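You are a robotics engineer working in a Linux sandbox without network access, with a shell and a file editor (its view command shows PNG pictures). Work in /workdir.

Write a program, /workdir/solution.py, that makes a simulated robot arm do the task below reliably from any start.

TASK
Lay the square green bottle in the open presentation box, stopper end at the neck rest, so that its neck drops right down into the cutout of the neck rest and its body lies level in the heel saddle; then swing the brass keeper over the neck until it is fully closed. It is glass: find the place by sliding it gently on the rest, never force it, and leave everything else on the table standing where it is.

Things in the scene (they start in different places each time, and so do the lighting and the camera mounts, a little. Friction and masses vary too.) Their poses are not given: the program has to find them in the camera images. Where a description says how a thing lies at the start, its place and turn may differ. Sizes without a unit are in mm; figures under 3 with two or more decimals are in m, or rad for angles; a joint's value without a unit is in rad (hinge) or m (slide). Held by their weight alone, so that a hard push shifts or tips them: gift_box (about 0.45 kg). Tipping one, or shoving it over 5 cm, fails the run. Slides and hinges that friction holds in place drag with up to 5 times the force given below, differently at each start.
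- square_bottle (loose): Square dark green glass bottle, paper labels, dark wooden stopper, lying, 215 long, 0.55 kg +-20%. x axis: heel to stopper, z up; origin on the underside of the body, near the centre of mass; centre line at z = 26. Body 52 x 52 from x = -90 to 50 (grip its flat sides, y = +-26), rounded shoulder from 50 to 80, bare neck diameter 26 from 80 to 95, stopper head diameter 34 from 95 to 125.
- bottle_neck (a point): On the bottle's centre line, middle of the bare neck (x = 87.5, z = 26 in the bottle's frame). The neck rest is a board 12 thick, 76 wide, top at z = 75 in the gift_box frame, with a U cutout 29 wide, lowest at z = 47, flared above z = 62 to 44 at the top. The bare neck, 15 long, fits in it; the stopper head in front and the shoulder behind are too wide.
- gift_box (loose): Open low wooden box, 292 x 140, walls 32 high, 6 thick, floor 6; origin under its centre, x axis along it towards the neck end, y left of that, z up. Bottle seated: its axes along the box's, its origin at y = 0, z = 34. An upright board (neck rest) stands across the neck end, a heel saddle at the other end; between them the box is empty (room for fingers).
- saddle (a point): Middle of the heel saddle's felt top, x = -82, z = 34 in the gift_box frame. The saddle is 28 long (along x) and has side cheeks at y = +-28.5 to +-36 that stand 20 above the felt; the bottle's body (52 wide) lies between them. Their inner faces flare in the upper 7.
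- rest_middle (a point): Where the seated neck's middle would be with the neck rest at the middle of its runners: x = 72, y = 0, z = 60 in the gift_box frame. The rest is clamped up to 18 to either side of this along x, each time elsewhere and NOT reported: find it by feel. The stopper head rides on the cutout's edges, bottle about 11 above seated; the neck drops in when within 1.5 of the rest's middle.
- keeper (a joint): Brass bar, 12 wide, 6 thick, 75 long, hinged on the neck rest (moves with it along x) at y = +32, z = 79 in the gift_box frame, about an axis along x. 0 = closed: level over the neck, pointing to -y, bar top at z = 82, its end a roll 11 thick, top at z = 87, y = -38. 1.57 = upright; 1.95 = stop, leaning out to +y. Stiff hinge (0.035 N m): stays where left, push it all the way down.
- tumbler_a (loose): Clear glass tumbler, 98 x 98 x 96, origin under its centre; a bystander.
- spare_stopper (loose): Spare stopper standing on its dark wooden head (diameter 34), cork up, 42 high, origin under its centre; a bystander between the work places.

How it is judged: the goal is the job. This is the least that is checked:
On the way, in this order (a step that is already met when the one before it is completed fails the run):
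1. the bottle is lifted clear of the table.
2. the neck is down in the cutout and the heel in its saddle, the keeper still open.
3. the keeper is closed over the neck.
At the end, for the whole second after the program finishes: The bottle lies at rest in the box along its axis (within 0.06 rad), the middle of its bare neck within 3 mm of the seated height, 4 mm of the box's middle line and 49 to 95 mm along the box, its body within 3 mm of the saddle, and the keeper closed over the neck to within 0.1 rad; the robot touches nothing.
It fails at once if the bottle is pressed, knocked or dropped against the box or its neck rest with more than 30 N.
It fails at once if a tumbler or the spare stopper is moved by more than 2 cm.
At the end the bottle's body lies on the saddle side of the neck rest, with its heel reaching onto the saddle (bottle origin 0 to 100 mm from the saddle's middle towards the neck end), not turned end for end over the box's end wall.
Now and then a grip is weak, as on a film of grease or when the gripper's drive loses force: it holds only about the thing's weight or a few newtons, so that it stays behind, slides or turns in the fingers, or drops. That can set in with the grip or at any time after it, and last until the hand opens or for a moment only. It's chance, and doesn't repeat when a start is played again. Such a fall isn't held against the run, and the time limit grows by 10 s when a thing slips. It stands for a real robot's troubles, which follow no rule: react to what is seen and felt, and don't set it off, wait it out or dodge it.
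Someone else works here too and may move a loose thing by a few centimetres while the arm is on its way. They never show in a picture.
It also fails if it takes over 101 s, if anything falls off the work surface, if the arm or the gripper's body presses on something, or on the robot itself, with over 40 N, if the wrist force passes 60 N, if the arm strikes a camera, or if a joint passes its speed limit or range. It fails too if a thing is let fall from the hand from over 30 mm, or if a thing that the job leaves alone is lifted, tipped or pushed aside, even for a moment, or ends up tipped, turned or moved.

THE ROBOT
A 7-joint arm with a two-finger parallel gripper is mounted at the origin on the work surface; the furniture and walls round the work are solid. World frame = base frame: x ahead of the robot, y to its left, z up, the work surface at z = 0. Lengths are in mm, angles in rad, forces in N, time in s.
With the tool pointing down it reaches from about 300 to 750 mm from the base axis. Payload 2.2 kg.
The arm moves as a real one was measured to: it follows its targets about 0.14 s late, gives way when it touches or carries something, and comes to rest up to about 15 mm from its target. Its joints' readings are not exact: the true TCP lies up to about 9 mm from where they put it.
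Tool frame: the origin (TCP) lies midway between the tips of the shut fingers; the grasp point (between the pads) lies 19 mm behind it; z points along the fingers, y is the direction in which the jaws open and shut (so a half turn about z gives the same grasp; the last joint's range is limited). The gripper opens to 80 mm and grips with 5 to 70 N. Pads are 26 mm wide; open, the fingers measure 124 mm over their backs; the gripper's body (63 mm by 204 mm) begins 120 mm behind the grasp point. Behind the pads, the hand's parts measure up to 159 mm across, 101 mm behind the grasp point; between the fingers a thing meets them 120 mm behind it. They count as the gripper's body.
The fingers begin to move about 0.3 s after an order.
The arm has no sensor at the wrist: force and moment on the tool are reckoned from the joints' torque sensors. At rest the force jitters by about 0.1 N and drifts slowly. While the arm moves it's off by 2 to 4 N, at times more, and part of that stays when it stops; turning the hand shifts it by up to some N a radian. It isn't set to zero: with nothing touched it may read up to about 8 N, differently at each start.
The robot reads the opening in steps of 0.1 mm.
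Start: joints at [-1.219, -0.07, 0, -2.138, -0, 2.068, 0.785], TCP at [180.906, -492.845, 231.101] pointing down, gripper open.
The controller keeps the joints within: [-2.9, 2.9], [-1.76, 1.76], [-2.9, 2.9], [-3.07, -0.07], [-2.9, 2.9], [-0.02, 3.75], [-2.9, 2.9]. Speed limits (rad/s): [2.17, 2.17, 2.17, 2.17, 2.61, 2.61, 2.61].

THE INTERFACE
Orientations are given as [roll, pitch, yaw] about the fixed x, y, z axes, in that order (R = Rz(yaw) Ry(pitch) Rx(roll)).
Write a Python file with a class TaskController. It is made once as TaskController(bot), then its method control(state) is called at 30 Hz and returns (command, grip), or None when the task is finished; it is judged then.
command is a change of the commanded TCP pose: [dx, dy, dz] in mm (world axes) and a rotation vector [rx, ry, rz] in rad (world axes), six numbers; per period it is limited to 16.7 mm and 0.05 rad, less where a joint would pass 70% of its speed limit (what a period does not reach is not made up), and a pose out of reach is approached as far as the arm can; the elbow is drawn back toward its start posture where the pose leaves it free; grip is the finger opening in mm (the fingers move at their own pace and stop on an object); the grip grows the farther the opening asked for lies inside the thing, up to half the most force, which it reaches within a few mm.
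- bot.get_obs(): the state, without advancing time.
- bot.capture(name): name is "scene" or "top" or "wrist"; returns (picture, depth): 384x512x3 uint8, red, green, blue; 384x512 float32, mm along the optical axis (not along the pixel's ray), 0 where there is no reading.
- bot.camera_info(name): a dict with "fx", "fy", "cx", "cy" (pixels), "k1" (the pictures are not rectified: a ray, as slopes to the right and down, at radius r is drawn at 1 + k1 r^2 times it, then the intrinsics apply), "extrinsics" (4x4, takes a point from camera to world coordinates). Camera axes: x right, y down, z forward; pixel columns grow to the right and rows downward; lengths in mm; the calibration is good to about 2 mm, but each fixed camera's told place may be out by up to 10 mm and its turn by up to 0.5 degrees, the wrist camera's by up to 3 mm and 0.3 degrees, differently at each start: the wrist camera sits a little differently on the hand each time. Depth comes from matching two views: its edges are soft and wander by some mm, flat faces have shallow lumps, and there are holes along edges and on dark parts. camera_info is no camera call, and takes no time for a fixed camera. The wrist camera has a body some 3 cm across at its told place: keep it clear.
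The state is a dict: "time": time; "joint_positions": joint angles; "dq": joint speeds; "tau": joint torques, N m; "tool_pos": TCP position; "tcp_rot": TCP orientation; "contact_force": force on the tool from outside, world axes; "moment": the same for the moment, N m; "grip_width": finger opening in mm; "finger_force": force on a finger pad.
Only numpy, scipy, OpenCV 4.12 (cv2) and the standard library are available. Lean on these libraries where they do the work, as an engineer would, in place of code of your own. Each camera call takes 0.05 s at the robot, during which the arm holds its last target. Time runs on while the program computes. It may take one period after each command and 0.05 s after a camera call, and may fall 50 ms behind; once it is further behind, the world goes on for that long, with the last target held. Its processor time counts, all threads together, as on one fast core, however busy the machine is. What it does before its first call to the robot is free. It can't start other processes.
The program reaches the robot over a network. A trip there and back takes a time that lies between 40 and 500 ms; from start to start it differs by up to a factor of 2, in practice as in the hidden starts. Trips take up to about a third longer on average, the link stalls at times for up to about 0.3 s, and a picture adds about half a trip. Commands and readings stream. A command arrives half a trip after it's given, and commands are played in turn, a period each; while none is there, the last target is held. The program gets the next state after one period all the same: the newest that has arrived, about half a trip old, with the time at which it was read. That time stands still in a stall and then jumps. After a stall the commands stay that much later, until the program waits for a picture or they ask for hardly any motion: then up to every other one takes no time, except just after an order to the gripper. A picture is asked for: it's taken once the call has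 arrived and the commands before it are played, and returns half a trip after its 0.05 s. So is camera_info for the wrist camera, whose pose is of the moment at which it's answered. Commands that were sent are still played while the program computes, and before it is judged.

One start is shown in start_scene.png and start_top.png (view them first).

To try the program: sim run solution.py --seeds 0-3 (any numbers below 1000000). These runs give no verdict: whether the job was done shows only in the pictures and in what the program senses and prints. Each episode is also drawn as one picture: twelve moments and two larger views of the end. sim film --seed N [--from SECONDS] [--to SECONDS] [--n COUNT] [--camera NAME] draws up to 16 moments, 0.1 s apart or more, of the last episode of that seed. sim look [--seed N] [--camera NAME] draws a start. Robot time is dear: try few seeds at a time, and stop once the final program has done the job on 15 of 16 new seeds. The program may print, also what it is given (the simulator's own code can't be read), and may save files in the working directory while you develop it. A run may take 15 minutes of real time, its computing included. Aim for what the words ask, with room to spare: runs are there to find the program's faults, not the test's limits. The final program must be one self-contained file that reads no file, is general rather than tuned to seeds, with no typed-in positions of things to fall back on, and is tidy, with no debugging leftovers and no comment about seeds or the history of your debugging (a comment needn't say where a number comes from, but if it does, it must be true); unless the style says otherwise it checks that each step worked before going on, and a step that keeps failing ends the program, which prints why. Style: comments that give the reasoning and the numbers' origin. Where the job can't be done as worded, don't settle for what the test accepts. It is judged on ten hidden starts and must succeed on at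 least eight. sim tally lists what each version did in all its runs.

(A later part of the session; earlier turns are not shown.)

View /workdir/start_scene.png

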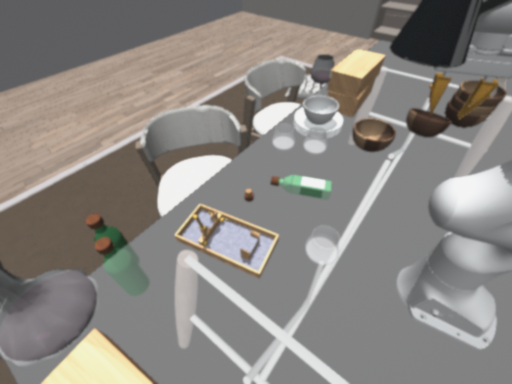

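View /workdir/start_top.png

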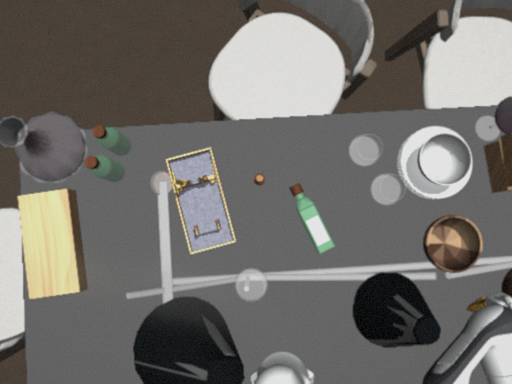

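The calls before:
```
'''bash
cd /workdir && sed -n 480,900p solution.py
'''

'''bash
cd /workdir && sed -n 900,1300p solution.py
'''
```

```text
    return np.array([(x, side * (opening / 2 + r), z, r) for x in (-8, 8) for side in (-1, 1)
                     for z, r in ((-5, 4), (-22, 6), (-45, 8), (-70, 10), (-95, 11))])


def forward(q):
    """Frames of the seven links and of the tool for an array of joint vectors."""
    frames, f = [], np.eye(4)
    for (a, d, alpha), angle in zip(LINKS, q.T):
        c, s, ca, sa = np.cos(angle), np.sin(angle), np.cos(alpha), np.sin(alpha)
        step = np.tile(np.array([[0, 0, 0, a], [0, 0, -sa, -d * sa], [0, 0, ca, d * ca],
                                 [0, 0, 0, 1.0]]), (len(q), 1, 1))
        step[:, :3, 0] = np.c_[c, s * ca, s * sa]
        step[:, :3, 1] = np.c_[-s, c * ca, c * sa]
        f = f @ step
        frames.append(f)
    return frames + [f @ TOOL]


def jacobians(frames):
    """Tool velocity (m, rad) per joint velocity, for the frames from forward()."""
    axes = np.stack([f[:, :3, 2] for f in frames[:7]], 1)
    levers = (frames[7][:, None, :3, 3] - np.stack([f[:, :3, 3] for f in frames[:7]], 1)) / 1000
    return np.concatenate([np.cross(axes, levers), axes], 2).transpose(0, 2, 1)


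def twist(start, goal):
    """Shift (m) and rotation vector, in world axes, from frames to frames."""
    turn = Rotation.from_matrix(goal[..., :3, :3] @ np.swapaxes(start[..., :3, :3], -1, -2))
    return np.concatenate([(goal[..., :3, 3] - start[..., :3, 3]) / 1000, turn.as_rotvec()], -1)


def lead(q, error, load):
    """How far the command must lead the wanted pose to overcome joint friction and a load.

    The arm is a soft spring of about 0.5 N/mm. Left alone, friction stops it some 5 mm short
    in every direction, and the bottle's weight lets it sag by 10 mm.
    """
    jacobian = jacobians(forward(np.array([q])))[0]
    to_go = np.linalg.lstsq(jacobian, error, rcond=None)[0]
    torque = FRICTION * np.clip(to_go / FRICTION_BAND, -1, 1) + load * jacobian[2]
    stiffness = np.diag(JOINT_STIFFNESS) + jacobian.T @ np.diag(TOOL_STIFFNESS) @ jacobian
    return jacobian @ np.linalg.solve(stiffness, torque)


def postures(poses, elbow=ELBOW_SETTLED):
    """Joints at which the arm would come to rest for each pose, and whether they are usable."""
    goal = hand_frame(poses)
    bearing = np.arctan2(poses[:, 1], poses[:, 0])
    q = np.tile([0, 0.3, 0, -2.1, 0, 2.4, 0.0], (len(poses), 1))
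    q[:, 0], q[:, 6] = bearing, np.pi / 4 + bearing - poses[:, 3]
    for gain in [0.5] * 11 + [0] * 2:
        frames = forward(q)
        jt = jacobians(frames).transpose(0, 2, 1)
        error = twist(frames[-1], goal)
        pull = gain * elbow * (START_POSTURE - q)
        wanted = error - np.einsum('nji,nj->ni', jt, pull)
        gram = jt.transpose(0, 2, 1) @ jt + 1e-5 * np.eye(6)
        step = pull + (jt @ np.linalg.solve(gram, wanted[..., None]))[..., 0]
        q += step / np.maximum(1, np.abs(step).max(1, keepdims=True) / 0.4)
    usable = ((q > JOINT_LOW + 0.07) & (q < JOINT_HIGH - 0.07)).all(1)
    return q, usable & (np.linalg.norm(error, axis=1) < 0.005)


def placed(frames, spheres):
    """Centres of the spheres in each of the frames."""
    return spheres[:, :3] @ frames[:, :3, :3].transpose(0, 2, 1) + frames[:, None, :3, 3]


def lamp_gap(q):
    """Gap between the arm and the lamps for each joint vector."""
    frames = forward(q)
    centres = np.concatenate([placed(frames[k], s) for k, s in ARM_SPHERES.items()], 1)
    radii = np.concatenate([s[:, 3] for s in ARM_SPHERES.values()])
    gap = np.full(len(q), np.inf)
    for x, y, rim_z, rim_radius in LAMPS:
        out = np.hypot(centres[..., 0] - x, centres[..., 1] - y) - rim_radius
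        up = centres[..., 2] - rim_z
        flank = (out + LAMP_TAPER * up) / np.hypot(1, LAMP_TAPER)
        off_rim = (out > 0) & (up < LAMP_TAPER * out)
        distance = np.where(off_rim, np.hypot(out, up), np.maximum(flank, -up))
        gap = np.minimum(gap, (distance - radii).min(1))
    return gap


def arm_clearance(poses):
    """Gap between the arm and the lamps at each pose; very negative if it is out of reach."""
    gaps = [np.where(usable, lamp_gap(q), -500)
            for q, usable in (postures(poses, e) for e in (ELBOW_SETTLED, ELBOW_UPRIGHT))]
    return np.min(gaps, axis=0)


def sphere_clearance(poses, spheres, obstacles):
    """Gap between spheres fixed to the hand and a tree of obstacle points, at each pose."""
    distance, _ = obstacles.query(placed(hand_frame(poses), spheres), distance_upper_bound=80)
    return (np.minimum(distance, 80) - spheres[:, 3]).min(1)


def crowding(gap):
    """Cost of a gap: none when it is ample, growing quickly as it closes."""
    return np.maximum(GOOD_CLEARANCE - gap, 0) ** 2 / GOOD_CLEARANCE


def standing_things(view, box, bottle):
    """Points on whatever stands on the table, other than the bottle and the box."""
    p, area = view.points[view.points[:, 2] > 18], view.area[view.points[:, 2] > 18]
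    x, y, _ = into(box.frame, p).T
    other = ((np.abs(x) > 160) | (np.abs(y) > 84)) & (bottle_distance(into(bottle, p)) > 14)
    # One point per 10 mm cube that holds a real piece of surface, not just an edge's smear.
    cubes = np.rint(p[other] / 10).astype(int)
    _, first, index = np.unique(cubes @ [10 ** 6, 10 ** 3, 1], True, True)
    return cubes[first[np.bincount(index, area[other]) > 25]] * 10.0


def grasp_frame(tilt, roll=0.0, skew=0.0):
    """The hand in the bottle's frame, high enough for the fingertips to miss the table by 5 mm."""
    return hand_frame([GRASP_X, 0, 3 + 30 * abs(roll), skew, roll, tilt]) @ frame([0, 0, PAD_DEPTH])


def grasp_pose(bottle, tilt, roll=0.0, skew=0.0):
    # Joint 7 allows yaws from 2.1 rad right to 3.7 rad left of the bearing: pi/4 is the middle.
    middle = np.arctan2(bottle[1, 3], bottle[0, 3]) + np.pi / 4
    return hand_pose(bottle @ grasp_frame(tilt, roll, skew), middle)


def option_gaps(options, spheres, obstacles):
    """The tightest gap for each of several equally long lists of poses.

    Things that the hand passes are seen close up, so they may come 12 mm nearer than the lamps.
    """
    poses = np.concatenate(options)
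    gaps = np.minimum(arm_clearance(poses), sphere_clearance(poses, spheres, obstacles) + 12)
    return gaps.reshape(len(options), -1).min(1)


def best_option(options, penalties, spheres, obstacles):
    """Index of the list of poses with the least crowding plus penalty."""
    gaps = option_gaps(options, spheres, obstacles)
    best = np.argmin(crowding(gaps) + penalties)
    if gaps[best] < -12:
        raise Setback('there is no posture in which the arm can get there')
    return best


# ====================================== Controller ======================================

class TaskController:
    """The job is one generator, run(); every `yield` in it lets one control period pass."""

    def __init__(self, bot):
        self.bot = bot
        self.job = self.run()
        self.state = None
        self.target = None           # the pose that the hand is meant to have
        self.trim = np.zeros(6)      # added to it by integral control
        self.load = 0.0              # weight that the hand is taken to carry
        self.sent = None             # the frame last commanded
        self.grip = SHUT
        self.forces, self.poses, self.targets = (deque(maxlen=30) for _ in range(3))
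        self.rays = {}
        self.mount = None            # the wrist camera's frame on the hand
        self.delay = 0.35            # from a command until its effect is read back
        self.box = None
        self.clutter = None          # what stands on the table, from the overhead picture
        self.round_bottle = np.zeros((0, 3))   # the same from the last close look at the bottle
        self.held = None             # the bottle's frame in the tool frame while it is held
        self.held_at_first = None    # the same just after gripping
        self.lean = 0.0              # the bottle's roll while it is laid in
        self.picked_at = None        # the hand's pose then

    def control(self, state):
        self.state = state
        if self.target is None:
            self.target = hand_pose(self.hand(), state['tcp_rot'][2])
            self.sent = hand_frame(self.target)
        self.forces.append(state['contact_force'])
        self.poses.append(self.pose())
        self.targets.append(self.target)
        try:
            next(self.job)
        except StopIteration:
            return None
        except Failure as why:
            self.say(f'giving up: {why}')
            return None
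        return self.step(), self.grip

    def step(self):
        """This period's command. It keeps within a period's limits; the rest follows later."""
        ahead = lead(self.state['joint_positions'], twist(self.hand(), hand_frame(self.target)),
                     self.load)
        wanted = hand_frame(self.target + self.trim)
        wanted[:3, :3] = Rotation.from_rotvec(ahead[3:]).as_matrix() @ wanted[:3, :3]
        wanted[:3, 3] += 1000 * ahead[:3]
        step = twist(self.sent, wanted) * [1000, 1000, 1000, 1, 1, 1]
        # Changes of the lead are spread over a few periods, to stay within the joints' speed limits.
        planned = twist(hand_frame(self.targets[-1]), hand_frame(self.target))
        extra = step - planned * [1000, 1000, 1000, 1, 1, 1]
        step -= extra * (1 - 1 / max(1, np.linalg.norm(extra[:3]) / 2.5,
                                     np.linalg.norm(extra[3:]) / 0.006))
        step /= max(1, np.linalg.norm(step[:3]) / 16, np.linalg.norm(step[3:]) / 0.049)
        self.sent[:3, :3] = Rotation.from_rotvec(step[3:]).as_matrix() @ self.sent[:3, :3]
        self.sent[:3, 3] += step[:3]
        return step

    def say(self, text):
        print(f"[{self.state['time']:5.1f} s] {text}")

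    # ------------------------------------- Sensing -------------------------------------

    def hand(self):
        turn = Rotation.from_euler('xyz', self.state['tcp_rot'])
        return frame(self.state['tool_pos'], turn.as_rotvec())

    def pose(self):
        return hand_pose(self.hand(), self.target[3])

    def force(self, periods=5):
        return np.mean(list(self.forces)[-periods:], axis=0)

    def arm_is_pressed(self):
        """Whether the arm, as its joints read, is into a lamp, or joint 1 feels a contact.

        Of joint 1's torque, the force on the tool explains all but 4 N m of friction and
        inertia; 5.5 N m is about 15 N on the forearm.
        """
        s = self.state
        by_tool = np.cross(np.array(s['tool_pos']) / 1000, s['contact_force'])[2] + s['moment'][2]
        return abs(s['tau'][0] + by_tool) > 5.5 or lamp_gap(np.array([s['joint_positions']]))[0] < -5

    def look(self, name='wrist'):
        picture, depth = self.bot.capture(name)
        self.state = self.bot.get_obs()
        if name != 'wrist' or self.mount is None:
            asked = self.state['time']
            info = self.bot.camera_info(name)
            camera = np.array(info['extrinsics'])
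            if name not in self.rays:
                matrix = np.array([[info['fx'], 0, info['cx']], [0, info['fy'], info['cy']],
                                   [0, 0, 1]])
                pixels = np.indices(depth.shape)[::-1].reshape(2, -1).T.astype(np.float32)
                slopes = cv2.undistortPoints(pixels[:, None], matrix,
                                             np.array([info['k1'], 0, 0, 0]))[:, 0]
                self.rays[name] = np.c_[slopes, np.ones(len(slopes))].reshape(*depth.shape, 3)
            if name == 'wrist':
                # The mount is fixed, so it is asked for once; that also times a network trip,
                # to which the arm's own 0.14 s and some margin are added.
                self.mount = np.linalg.inv(self.hand()) @ camera
                self.delay = np.clip(self.bot.get_obs()['time'] - asked, 0.1, 0.6) + 0.2
        if name == 'wrist':
            camera = self.hand() @ self.mount
        view = View(picture, depth, self.rays[name], camera, self.hand(), self.state['grip_width'])
        if name != 'wrist':
            view.level()
        return view

    def update_box(self, view, bottle=None):
        """Measure the box anew; returns how far its rest is from where it was thought to be."""
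        found = refine_box(view, self.box, bottle)
        if found is None:
            raise Setback('the box is not recognised in the wrist camera')
        known = self.box.rest_x is not None
        shift = difference(self.box.seat(), found.seat())[0] if known else np.inf
        self.box = found
        return shift

    # -------------------------------------- Motion --------------------------------------

    def wait(self, seconds):
        for _ in range(round(seconds / DT)):
            yield

    def move(self, *poses, speed=240.0, force_limit=None):
        """Go through the poses, at most 1.15 rad/s in the hand's turn and in any joint."""
        corners = [self.target, *poses]
        way = np.concatenate([np.linspace(a, b, 8, endpoint=False)
                              for a, b in zip(corners, corners[1:])] + [corners[-1:]])
        q, _ = postures(way)
        legs = np.diff(way, axis=0)
        durations = np.max([np.linalg.norm(legs[:, :3], axis=1) / speed,
                            np.linalg.norm(legs[:, 3:], axis=1) / 1.15,
                            np.abs(np.diff(q, axis=0)).max(1) / 1.15], axis=0) + 1e-6
        times = np.r_[0, np.cumsum(durations)]
        # A running mean over the samples gives soft starts, stops and corners.
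        ramp = int(np.clip(times[-1] / DT, 3, 11))
        clock = np.arange(-ramp, times[-1] / DT + ramp) * DT
        samples = np.array([np.interp(clock, times, column) for column in way.T]).T
        samples = ndimage.uniform_filter1d(samples, ramp, axis=0, mode='nearest')
        unloaded = self.force()
        for self.target in samples[ramp // 2 + 1:len(samples) - ramp // 2 + 1]:
            yield
            yield from self.watch(unloaded, force_limit)
        self.target = way[-1]

    def watch(self, unloaded=None, force_limit=None):
        """Stop and give way if the arm or the hand meets something, or the bottle is lost."""
        if self.arm_is_pressed():
            # The only thing that the forearm can meet is the lamp on its right.
            self.target = self.pose() + [0, 30, 0, 0, 0, 0]
            yield from self.wait(0.8)
            raise Setback('the arm touched something')
        if force_limit and np.linalg.norm(self.force(3) - unloaded) > force_limit:
            self.target = raised(self.pose(), 10)
            yield from self.wait(0.6)
            raise Setback('the hand met something')
        if self.held is not None and self.state['grip_width'] < HOLD + 3:
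            self.held, self.load = None, 0.0
            raise Slip('the bottle slipped out of the fingers')

    def correct(self, along=None):
        """One step of integral control, against the target that the arm has had time to follow.

        In contact it is confined to one direction, lest it wind up against the contact.
        """
        error = self.targets[-round(self.delay / DT)] - self.pose()
        if along is not None:
            error = np.r_[along * (error[:3] @ along), 0, 0, 0]
        limit = np.array([14, 14, 14, 0.1, 0.1, 0.1])   # so that it never pushes with more than 7 N
        self.trim = np.clip(self.trim + 0.5 / self.delay * DT * error, -limit, limit)

    def settle(self, within=1.5, timeout=2.0, force_limit=None):
        """Let the arm come to rest within some mm of the target (turns count at a 130 mm lever)."""
        lever = np.array([1, 1, 1, 130, 130, 130])
        unloaded, free_trim = self.force(), self.trim
        for period in range(round((self.delay + timeout) / DT)):
            yield
            yield from self.watch(unloaded, force_limit)
            if period * DT > self.delay:
                self.correct()
                error = np.abs(self.target - self.pose()) * lever
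                drift = np.abs(self.poses[-1] - self.poses[-4]) * lever
                if error.max() < within and drift.max() < within / 4:
                    return
        if error.max() > max(within, 6):
            self.trim = free_trim
            raise Setback(f'the hand stays {error.max():.0f} mm from where it should be')

    def set_fingers(self, opening):
        """Order an opening; wait until it is reached or the fingers have come to rest on something."""
        self.grip = opening
        widths = {}   # by the time of reading, as readings repeat while the link stalls
        for period in range(round((2.2 + self.delay) / DT)):
            yield
            widths[self.state['time']] = width = self.state['grip_width']
            resting = len(widths) > 4 and np.ptp(list(widths.values())[-4:]) < 0.25
            if abs(width - opening) < 1.5 or (resting and opening < width and self.state['finger_force'] > 2):
                return

    # ------------------------------------- Planning -------------------------------------

    def obstacles(self, low=False):
        """Tree of points to keep clear of; for work low down, with the box and the latest view."""
        points = [self.clutter, self.box.keeper_points()]
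        if low:
            points.append(self.round_bottle)
            p = np.mgrid[-144:145:6, -66:67:6, 30:76:11].reshape(3, -1).T.astype(float)
            solid = np.minimum(tray_distance(p), rest_distance(p, self.box.rest_x or REST_X)) < 1.5
            points.append(out_of(self.box.frame, p[solid]))
        return cKDTree(np.concatenate(points))

    def hand_spheres(self):
        spheres = [HAND_SPHERES, finger_spheres(self.state['grip_width'])]
        if self.held is not None:
            spheres.append(np.c_[out_of(self.held, BOTTLE_SPHERES[:, :3]), BOTTLE_SPHERES[:, 3]])
        return np.concatenate(spheres)

    def rise(self, height):
        """Go up to a height, slanting away from the lamp if it is in the way."""
        if self.target[2] < height:
            slants = np.array([(0, 0), (0, 35), (35, 35), (0, 70)])
            ends = [self.target + [*slant, height - self.target[2], 0, 0, 0] for slant in slants]
            gaps = option_gaps([np.linspace(self.target, end, 5)[1:] for end in ends],
                               self.hand_spheres(), self.obstacles(low=True))
            yield from self.move(ends[np.argmin(crowding(gaps) + np.hypot(*slants.T) / 10)])

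    def travel(self, goal):
        """Go to a pose by the way that best avoids the lamps and what stands on the table."""
        start = self.target
        ways = [[start, goal]]
        # Detours over the middle of the table, where the hand can turn clear of the lamp.
        for spot, turned in itertools.product(((500, 30), (520, 130), (560, 230)), (0, 0.5, 1)):
            via = start + turned * (goal - start)
            via[:3] = *spot, max(start[2], goal[2])
            ways.append([start, via, goal])
        # Rising first, or sinking last, takes the hand over the keeper.
        rise = goal[2] - start[2]
        ways += [[start, raised(start, rise), *w[1:]] if rise > 0 else
                 [*w[:-1], raised(goal, -rise), goal] for w in ways]
        lengths, samples = [], []
        for way in ways:
            legs = np.abs(np.diff(way, axis=0)) * [1, 1, 1, 200, 200, 200]
            along = np.r_[0, np.cumsum(np.linalg.norm(legs, axis=1) + 1e-6)]
            at = np.linspace(0, along[-1], 18)[1:-1]
            samples.append(np.array([np.interp(at, along, c) for c in np.transpose(way)]).T)
            lengths.append(along[-1])
        gaps = option_gaps(samples, self.hand_spheres(), self.obstacles())
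        best = np.argmin(crowding(gaps) + 0.015 * np.array(lengths))
        yield from self.move(*ways[best][1:])

    def box_viewpoint(self):
        """A pose from which the wrist camera has the whole box in view, fingers above the keeper."""
        choices = list(itertools.product((0.3, 0.15), (0, -0.15, -0.3), (0, 25, 50)))
        options = [[np.r_[out_of(self.box.frame, [10, y, 170]), heading(self.box.frame), roll, tilt]]
                   for tilt, roll, y in choices]
        penalties = [10 * (0.3 - tilt - roll) + y / 25 for tilt, roll, y in choices]
        return options[best_option(options, penalties, HAND_SPHERES, self.obstacles())][0]

    def holding(self, bottle, held):
        """The hand pose that puts a bottle, held so, at a frame in or over the box."""
        return hand_pose(bottle @ np.linalg.inv(held), heading(self.box.frame))

    def best_lean(self, held, heights, leans):
        """The least roll that keeps the forearm off the lamp over the seat, and its cost."""
        poses = [self.holding(self.box.seat(dx, dz, lean), held)
                 for lean in leans for dz in heights for dx in (START, 0)]
        gaps = arm_clearance(np.array(poses)).reshape(len(leans), -1).min(1)
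        costs = crowding(gaps + 5) + 40 * np.abs(leans)
        return leans[np.argmin(costs)], costs.min()

    def tilt_penalties(self):
        """How well each of TILTS suits the work at the box.
```

```text

        Tilt is free to choose, as the pads stay flat on the glass. About 0.3 gives the best
        view of neck and rest, but the forearm must also miss the lamp.
        """
        penalties = 8 * np.abs(np.array(TILTS) - 0.3)
        for k, tilt in enumerate(TILTS):
            held = np.linalg.inv(grasp_frame(tilt))
            penalties[k] += (self.best_lean(held, (0, RIDE + 22), SEAT_LEANS)[1]
                             + self.best_lean(held, (OVER_KEEPER - SEATED_Z,), HOVER_LEANS)[1] / 2)
        return penalties - penalties.min()

    def plan_grasp(self, bottle):
        """A grasp pose, with the wrist camera on the stopper's side, and whether it is square.

        Close to the lamp, or at the yaws that joint 7 cannot reach, the hand has to be rolled or
        skewed against the flat sides. Such a grip is only good for shifting the bottle, which
        costs time, so it is chosen only if a square one would come within 5 mm of something.
        """
        choices = [(tilt, 0, 0) for tilt in TILTS]
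        penalties = list(self.tilt_penalties())
        if bottle[2, 3] < 38:   # on the table
            for tilt, roll, skew in itertools.product(TILTS, (0, -0.12, 0.12, -0.24, 0.24),
                                                      (0, -0.15, 0.15, -0.3, 0.3, -0.42, 0.42)):
                if 0 < abs(roll) + abs(skew) < 0.45:
                    choices.append((tilt, roll, skew))
                    penalties.append(crowding(5) + 20 * (abs(roll) + abs(skew)) + abs(tilt - 0.3))
        poses = [grasp_pose(bottle, *choice) for choice in choices]
        options = [[p, raised(p, 25), backed_off(p, 60), backed_off(p, 115)] for p in poses]
        best = best_option(options, penalties, np.r_[HAND_SPHERES, finger_spheres(OPEN)],
                           self.obstacles(low=True))
        return poses[best], best < len(TILTS)

    def plan_shift(self, bottle, grasp):
        """Hand pose at the end of a short, free shift that allows a square grasp afterwards."""
        things = self.obstacles(low=True)
        spheres = np.r_[HAND_SPHERES, finger_spheres(OPEN)]
        held = np.linalg.inv(hand_frame(grasp)) @ bottle
        carried = np.c_[out_of(held, BOTTLE_SPHERES[:, :3]), BOTTLE_SPHERES[:, 3]]
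        ends, costs, regrasps = [], [], []
        for dx, dy, turn in itertools.product((0, -45, 45), (0, 40, 80, -40),
                                              (0, -0.3, 0.3, -0.6, 0.6)):
            end = grasp + [dx, dy, 0, turn, 0, 0]
            room = sphere_clearance(np.linspace(grasp, end, 5)[1:], carried, things).min()
            ends.append(end)
            costs.append(2 * crowding(room) + np.hypot(dx, dy) / 40 + 3 * abs(turn))
            poses = [grasp_pose(hand_frame(end) @ held, tilt) for tilt in TILTS]
            regrasps += [[p, backed_off(p, 115)] for p in poses]
        regrasp_costs = crowding(option_gaps(regrasps, spheres, things)).reshape(len(ends), -1)
        costs += (regrasp_costs + self.tilt_penalties()).min(1)
        return ends[best_option([[end] for end in ends], costs, spheres, things)]

    # ------------------------------------- The job -------------------------------------

    def run(self):
        view = self.look('top')
        self.box, bottle = spot_box(view), spot_bottle(view)
        if self.box is None or bottle is None:
            raise Failure('box or bottle not found in the overhead picture')
        self.clutter = standing_things(view, self.box, bottle)
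        try:
            yield from self.move(*[[r * np.cos(b), r * np.sin(b), z, b, roll, tilt]
                                   for r, b, z, roll, tilt in UNDER_THE_LAMP], speed=220)
        except Setback as why:
            raise Failure(f'on the way under the lamp {why}')
        self.grip = OPEN
        yield from self.persist('measuring the box', lambda _: self.survey_box(), 3)
        yield from self.persist('laying the bottle in',
                                lambda setback: self.lay_bottle(setback, bottle), 6)
        yield from self.persist('closing the keeper', self.close_keeper, 3)
        self.say('done: the bottle is seated and the keeper closed')

    def persist(self, name, step, attempts):
        """Run step(setback) until it works; it is told what stopped the try before, if any."""
        setback = None
        for _ in range(attempts):
            try:
                yield from step(setback)
                return
            except Setback as why:
                setback = why
                self.say(f'{name}: {why}')
        raise Failure(f'{name} failed {attempts} times')

    def survey_box(self):
        """Look into the box from above; returns the bottle's frame if it lies at its seat."""
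        yield from self.travel(self.box_viewpoint())
        yield from self.settle(within=8)
        view = self.look()
        bottle = refine_bottle(view, self.box.seat()) if self.picked_at is not None else None
        self.update_box(view, bottle)
        return bottle

    def misfit(self, bottle):
        """Offsets of the neck and of the heel from their seated places, in the box's axes."""
        points = np.array([[NECK_X, 0, 0], [-70, 0, 0]])
        return into(self.box.seat(), out_of(bottle, points)) - points

    def over_seat(self):
        """Whether the held bottle is already lined up with its seat, beside the keeper."""
        return (np.abs(self.misfit(self.hand() @ self.held)) < [25, 8, 60]).all()

    def is_seated(self, bottle, slack=0.0):
        """The heights decide: out of the cutout or on a cheek, the bottle lies 9 mm or more too high.

        The other limits are the play in cutout and saddle plus the camera's error.
        """
        neck, heel = np.abs(self.misfit(bottle) - [HOME, 0, 0])
        return (neck < [4.5, 3.5, 2.5 + slack]).all() and (heel[1:] < [5, 2.5 + slack]).all()

    def lay_bottle(self, setback, bottle):
        """From wherever things are: get the bottle seated, let go of it and check."""
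        if self.held is not None and isinstance(setback, Slip):
            yield from self.put_back()
        if self.held is None:
            if setback:
                bottle = yield from self.find_bottle()
            if not self.is_seated(bottle):
                yield from self.pick(bottle)
        if self.held is not None:
            yield from self.carry(direct=self.over_seat())
            yield from self.slide_home()
            yield from self.let_go()
        bottle = yield from self.survey_box()
        if bottle is None or not self.is_seated(bottle):
            raise Setback('the bottle is not seated after letting go')
        self.say(f'seated; neck and heel are off by {self.misfit(bottle).round(1).tolist()} mm')

    def find_bottle(self):
        """After a mishap: rise clear of everything and look for the bottle with each camera."""
        self.grip = OPEN
        yield from self.rise(150)
        yield from self.settle(within=8)
        view = self.look()
        bottle = spot_bottle(view)
        bottle = None if bottle is None else refine_bottle(view, bottle)
        if bottle is not None and np.linalg.norm(into(self.box.frame, bottle[:3, 3])) > 250:
            return bottle
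        # A bottle that fell on the box may have pushed it.
        seated = yield from self.survey_box()
        for found in (seated, bottle):
            if found is not None:
                return found
        for name in ('wrist', 'top', 'scene'):
            bottle = spot_bottle(self.look(name))
            if bottle is not None:
                return bottle
        raise Setback('the bottle is in none of the pictures')

    def measure_bottle(self, guess):
        view = self.look()
        bottle = refine_bottle(view, guess)
        if bottle is None:
            bottle = spot_bottle(view)
            bottle = None if bottle is None else refine_bottle(view, bottle)
        if bottle is None:
            raise Setback('the bottle is not recognised in the wrist camera')
        seen = standing_things(view, self.box, bottle)
        self.round_bottle = seen[np.linalg.norm(seen - bottle[:3, 3], axis=1) < 250]
        return bottle

    def grip_bottle(self, bottle):
        """Close the fingers on the bottle; returns its frame and whether the grip is square."""
        self.grip = OPEN
        grasp, square = self.plan_grasp(bottle)
        # Come down in stages, and to the grasp only once the bottle has kept its place between
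        # two pictures, as someone may move it. At 60 mm the fingertips are still above it.
        yield from self.approach(grasp, 115)
        for stage in range(5):
            yield from self.settle(within=8 if stage == 0 else 3)
            before, bottle = bottle, self.measure_bottle(bottle)
            shift, turn = difference(before, bottle)
            if stage > 0 and shift < 6 and turn < 0.05:
                grasp = hand_pose(bottle @ np.linalg.inv(before) @ hand_frame(grasp), grasp[3])
                break
            grasp, square = self.plan_grasp(bottle)
            yield from self.approach(grasp, 60)
        else:
            raise Setback('the bottle does not keep its place')
        yield from self.move(backed_off(grasp, 48), grasp, speed=70, force_limit=12)
        yield from self.settle(within=2.5, timeout=1, force_limit=12)
        yield from self.set_fingers(HOLD)
        width = self.state['grip_width']
        self.say(f"gripped at {width:.1f} mm with {self.state['finger_force']:.0f} N")
        if width < 47 or (square and width > 55):
            yield from self.let_go()
            raise Setback('the fingers are not flat on the body')
        self.picked_at, self.load = grasp, WEIGHT
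        self.held = self.held_at_first = np.linalg.inv(self.hand()) @ bottle
        return bottle, square

    def approach(self, grasp, distance):
        """Go to a distance from the grasp: straight if it is close by, else by way of above."""
        change = np.abs(backed_off(grasp, distance) - self.target)
        if change[:2].max() > 70 or change[3:].max() > 0.7:
            if self.target[2] < grasp[2] + 95:
                yield from self.move(raised(self.target, 55))
            yield from self.travel(backed_off(grasp, 115))
        yield from self.move(backed_off(grasp, distance))

    def pick(self, bottle):
        bottle, square = yield from self.grip_bottle(bottle)
        for _ in range(2):
            if square:
                break
            self.say('no square grip is possible here: shifting the bottle first')
            end = self.plan_shift(bottle, self.picked_at)
            bottle = hand_frame(end) @ self.held
            yield from self.move(raised(self.picked_at, 10), raised(end, 10), speed=70, force_limit=12)
            yield from self.move(raised(end, -1), speed=25)
            yield from self.wait(self.delay)
            yield from self.let_go()
            bottle, square = yield from self.grip_bottle(bottle)
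        if not square:
            raise Setback('the bottle cannot be gripped squarely')

        # A short lift shows whether the grip holds, while a fall would still be harmless.
        yield from self.move(raised(self.picked_at, 25), speed=60)
        yield from self.settle(within=8)
        self.measure_held(may_slide=7, may_turn=0.1)
        if self.state['finger_force'] < WEAK_GRIP:
            raise Slip('the grip is weak')
        self.held_at_first = self.held

    def measure_held(self, may_slide, may_turn):
        """Measure how the bottle sits in the fingers; returns the view and the bottle's frame.

        A small shift since it was gripped is simply allowed for; a large one is a Slip.
        """
        view = self.look()
        guess = view.hand @ self.held
        # It can only slide or pitch between the pads: try the last known place, then pitched ones.
        for pitch in (0, -0.25, 0.25, -0.55, 0.55):
            bottle = refine_bottle(view, guess @ frame(rotvec=[0, pitch, 0]))
            if bottle is not None:
                break
        else:
            raise Slip('the bottle is not where it was in the fingers')
        self.held = np.linalg.inv(view.hand) @ bottle
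        slid, turned = difference(self.held_at_first, self.held)
        if slid > may_slide or turned > may_turn:
            raise Slip(f'the bottle has slid {slid:.0f} mm and turned {turned:.2f} rad in the fingers')
        return view, bottle

    def carry(self, direct):
        """Bring the bottle just above the rest, lined up with the box and a little short."""
        if not direct:
            yield from self.rise(self.target[2] + CARRY_Z - (hand_frame(self.target) @ self.held)[2, 3])
            height = OVER_KEEPER - SEATED_Z
            lean, _ = self.best_lean(self.held, (height,), HOVER_LEANS)
            yield from self.travel(self.holding(self.box.seat(START, height, lean), self.held))
        # 22 mm above riding height, the stopper is just over the board's top and the body over
        # the cheeks. The last picture there must agree with the one before it.
        for stage in range(5):
            yield from self.settle(within=8 if stage == 0 else 3)
            # The seat is now the nearest safe place, so even a fair shift is allowed for.
            view, bottle = self.measure_held(may_slide=20, may_turn=0.3)
            moved = self.update_box(view, bottle)
            if stage > 0 and moved < 5:
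                return
            if moved > 12:
                self.say(f'the box has been moved by {moved:.0f} mm')
            self.lean, _ = self.best_lean(self.held, (0, RIDE + 22), SEAT_LEANS)
            ready = self.holding(self.box.seat(START, RIDE + 22, self.lean), self.held)
            # Line up first, as the stopper goes down only 12 mm from the upright keeper.
            dz = max(self.misfit(bottle)[0, 2], RIDE + 22)
            above = self.holding(self.box.seat(START, dz, self.best_lean(self.held, (dz,), HOVER_LEANS)[0]), self.held)
            yield from self.move(above, speed=80, force_limit=12)
            yield from self.move(ready, speed=110, force_limit=12)
        raise Setback('the box does not keep its place')

    def creep(self, goal, speed, force_limit, unloaded, stop=lambda: False, trim_along=None):
        """Move slowly to a pose, until the force against the way reaches a limit or stop()."""
        start = self.target
        way = goal[:3] - start[:3]
        length = np.linalg.norm(way) + 1e-6
        periods = int(np.ceil(length / speed / DT))
        for period in range(1, periods + round((self.delay + 0.15) / DT)):
            self.target = start + (goal - start) * min(period / periods, 1)
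            yield
            yield from self.watch(unloaded, 18)
            if trim_along is not None:
                self.correct(trim_along)
            if (unloaded - self.force()) @ way / length > force_limit or stop():
                return

    def slide_home(self):
        """Rest the stopper head on the cutout's edges and slide forward until the neck drops."""
        def at(dx, dz):
            return self.holding(self.box.seat(dx, dz, self.lean), self.held)

        def neck():
            return self.misfit(self.hand() @ self.held)[0]

        for _ in range(2):
            yield from self.move(at(START, RIDE + 4), speed=35, force_limit=10)
            yield from self.settle(within=1.5, force_limit=10)
            unloaded, free_trim = self.force(), self.trim
            yield from self.creep(at(START, RIDE - 2 - PRESS), 10, 4, unloaded)
            riding, pressed = neck()[2], self.target[2] - at(START, 0)[2]
            self.say(f'resting at {neck().round(1)} mm, {(self.force() - unloaded).round(1)} N')
            # The drop is felt as the hand sinking. If the neck hangs on its way down, the slide
            # ends against the bottle's shoulder, with the neck over the cutout all the same.
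            yield from self.creep(at(HOME + 4, pressed), 4, 5, unloaded,
                                  lambda: neck()[2] < riding - 2.5 and neck()[0] > HOME - 2.5,
                                  trim_along=self.box.frame[:3, 0])
            self.say(f'slid to {neck().round(1)} mm, {(self.force() - unloaded).round(1)} N')
            self.trim = free_trim
            yield from self.creep(at(HOME, -PRESS), 12, 6, unloaded)
            self.say(f'lowered to {neck().round(1)} mm, {(self.force() - unloaded).round(1)} N')
            # The box bears the bottle now, so a shift in the fingers is no reason to lift it out.
            view, bottle = self.measure_held(np.inf, np.inf)
            self.update_box(view, bottle)
            self.say(f'misfit {self.misfit(bottle).round(1).tolist()}')
            if self.is_seated(bottle, slack=2.5 + 15 * abs(self.lean)):
                return
            slid, turned = difference(self.held_at_first, self.held)
            if slid > 5 or turned > 0.12:
                break
            yield from self.move(raised(self.pose(), 16), speed=40)
        else:
            yield from self.move(raised(self.target, -16), speed=25)
            yield from self.wait(self.delay)
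        yield from self.let_go()
        raise Setback('the neck has not dropped into the cutout')

    def let_go(self):
        """Hand the weight over to what the bottle lies on, open, and draw back."""
        self.target, self.held, self.load = self.pose(), None, 0.0
        yield from self.set_fingers(OPEN)
        yield from self.move(backed_off(self.target, 60), speed=120)

    def put_back(self):
        """Lay a badly held bottle down where it was picked up, so that it can be gripped anew."""
        try:
            if np.linalg.norm(self.target[:2] - self.picked_at[:2]) > 20:
                yield from self.rise(OVER_KEEPER - 15)
                yield from self.travel(raised(self.picked_at, OVER_KEEPER - 26))
            if self.target[2] > self.picked_at[2] + 60:
                yield from self.move(raised(self.picked_at, 60), speed=90)
            yield from self.wait(self.delay)
            yield from self.creep(self.picked_at, 30, 10, self.force())
        except Setback as why:
            if self.held is not None:
                raise
            self.say(f'while putting the bottle back: {why}')
        yield from self.let_go()

    def close_keeper(self, setback):
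        """Swing the keeper shut with the fingertips, following its arc, and press it home."""
        if setback:
            self.grip = OPEN
            yield from self.rise(170)
            yield from self.survey_box()
        box = self.box
        opened = 1.95 if box.keeper is None else box.keeper
        self.grip = SHUT
        # The fingertips stay on the flat of the bar, inside the roll at radius 70. While the bar
        # is steep it is the fingers' back that pushes, about 5 mm from the TCP.
        arc = [box.keeper_point(np.interp(a, [0.4, 1.2], [52, 58]), a, 3 + 5 * np.sin(a))
               for a in np.linspace(opened, 0.15, 12)]
        behind = box.keeper_point(58, opened, 30)
        points = [np.r_[behind[:2], 170], behind, *arc, box.keeper_point(52, 0, -11)]
        choices = list(itertools.product((0, 0.15, 0.3), (0, -0.15, -0.3)))
        options = [[np.r_[p, heading(box.frame), roll, tilt] for p in points]
                   for tilt, roll in choices]
        penalties = [10 * tilt - 5 * roll for tilt, roll in choices]
        way = options[best_option(options, penalties, HAND_SPHERES, self.obstacles())]
        yield from self.travel(way[0])
        yield from self.move(way[1], speed=100, force_limit=12)
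        yield from self.settle(within=2.5)
        unloaded = self.force()
        yield from self.move(*way[2:-1], speed=45, force_limit=15)
        yield from self.creep(way[-1], 18, 8, unloaded)
        self.say(f'keeper pressed with {(self.force() - unloaded).round(1)} N')
        yield from self.move(raised(self.target, 60), speed=120)
        self.grip = OPEN
        bottle = yield from self.survey_box()
        if bottle is None or not self.is_seated(bottle):
            raise Failure('the bottle has left its seat')
        if self.box.keeper is None or self.box.keeper > 0.05:
            raise Setback(f'the keeper stands at {self.box.keeper} rad')
```

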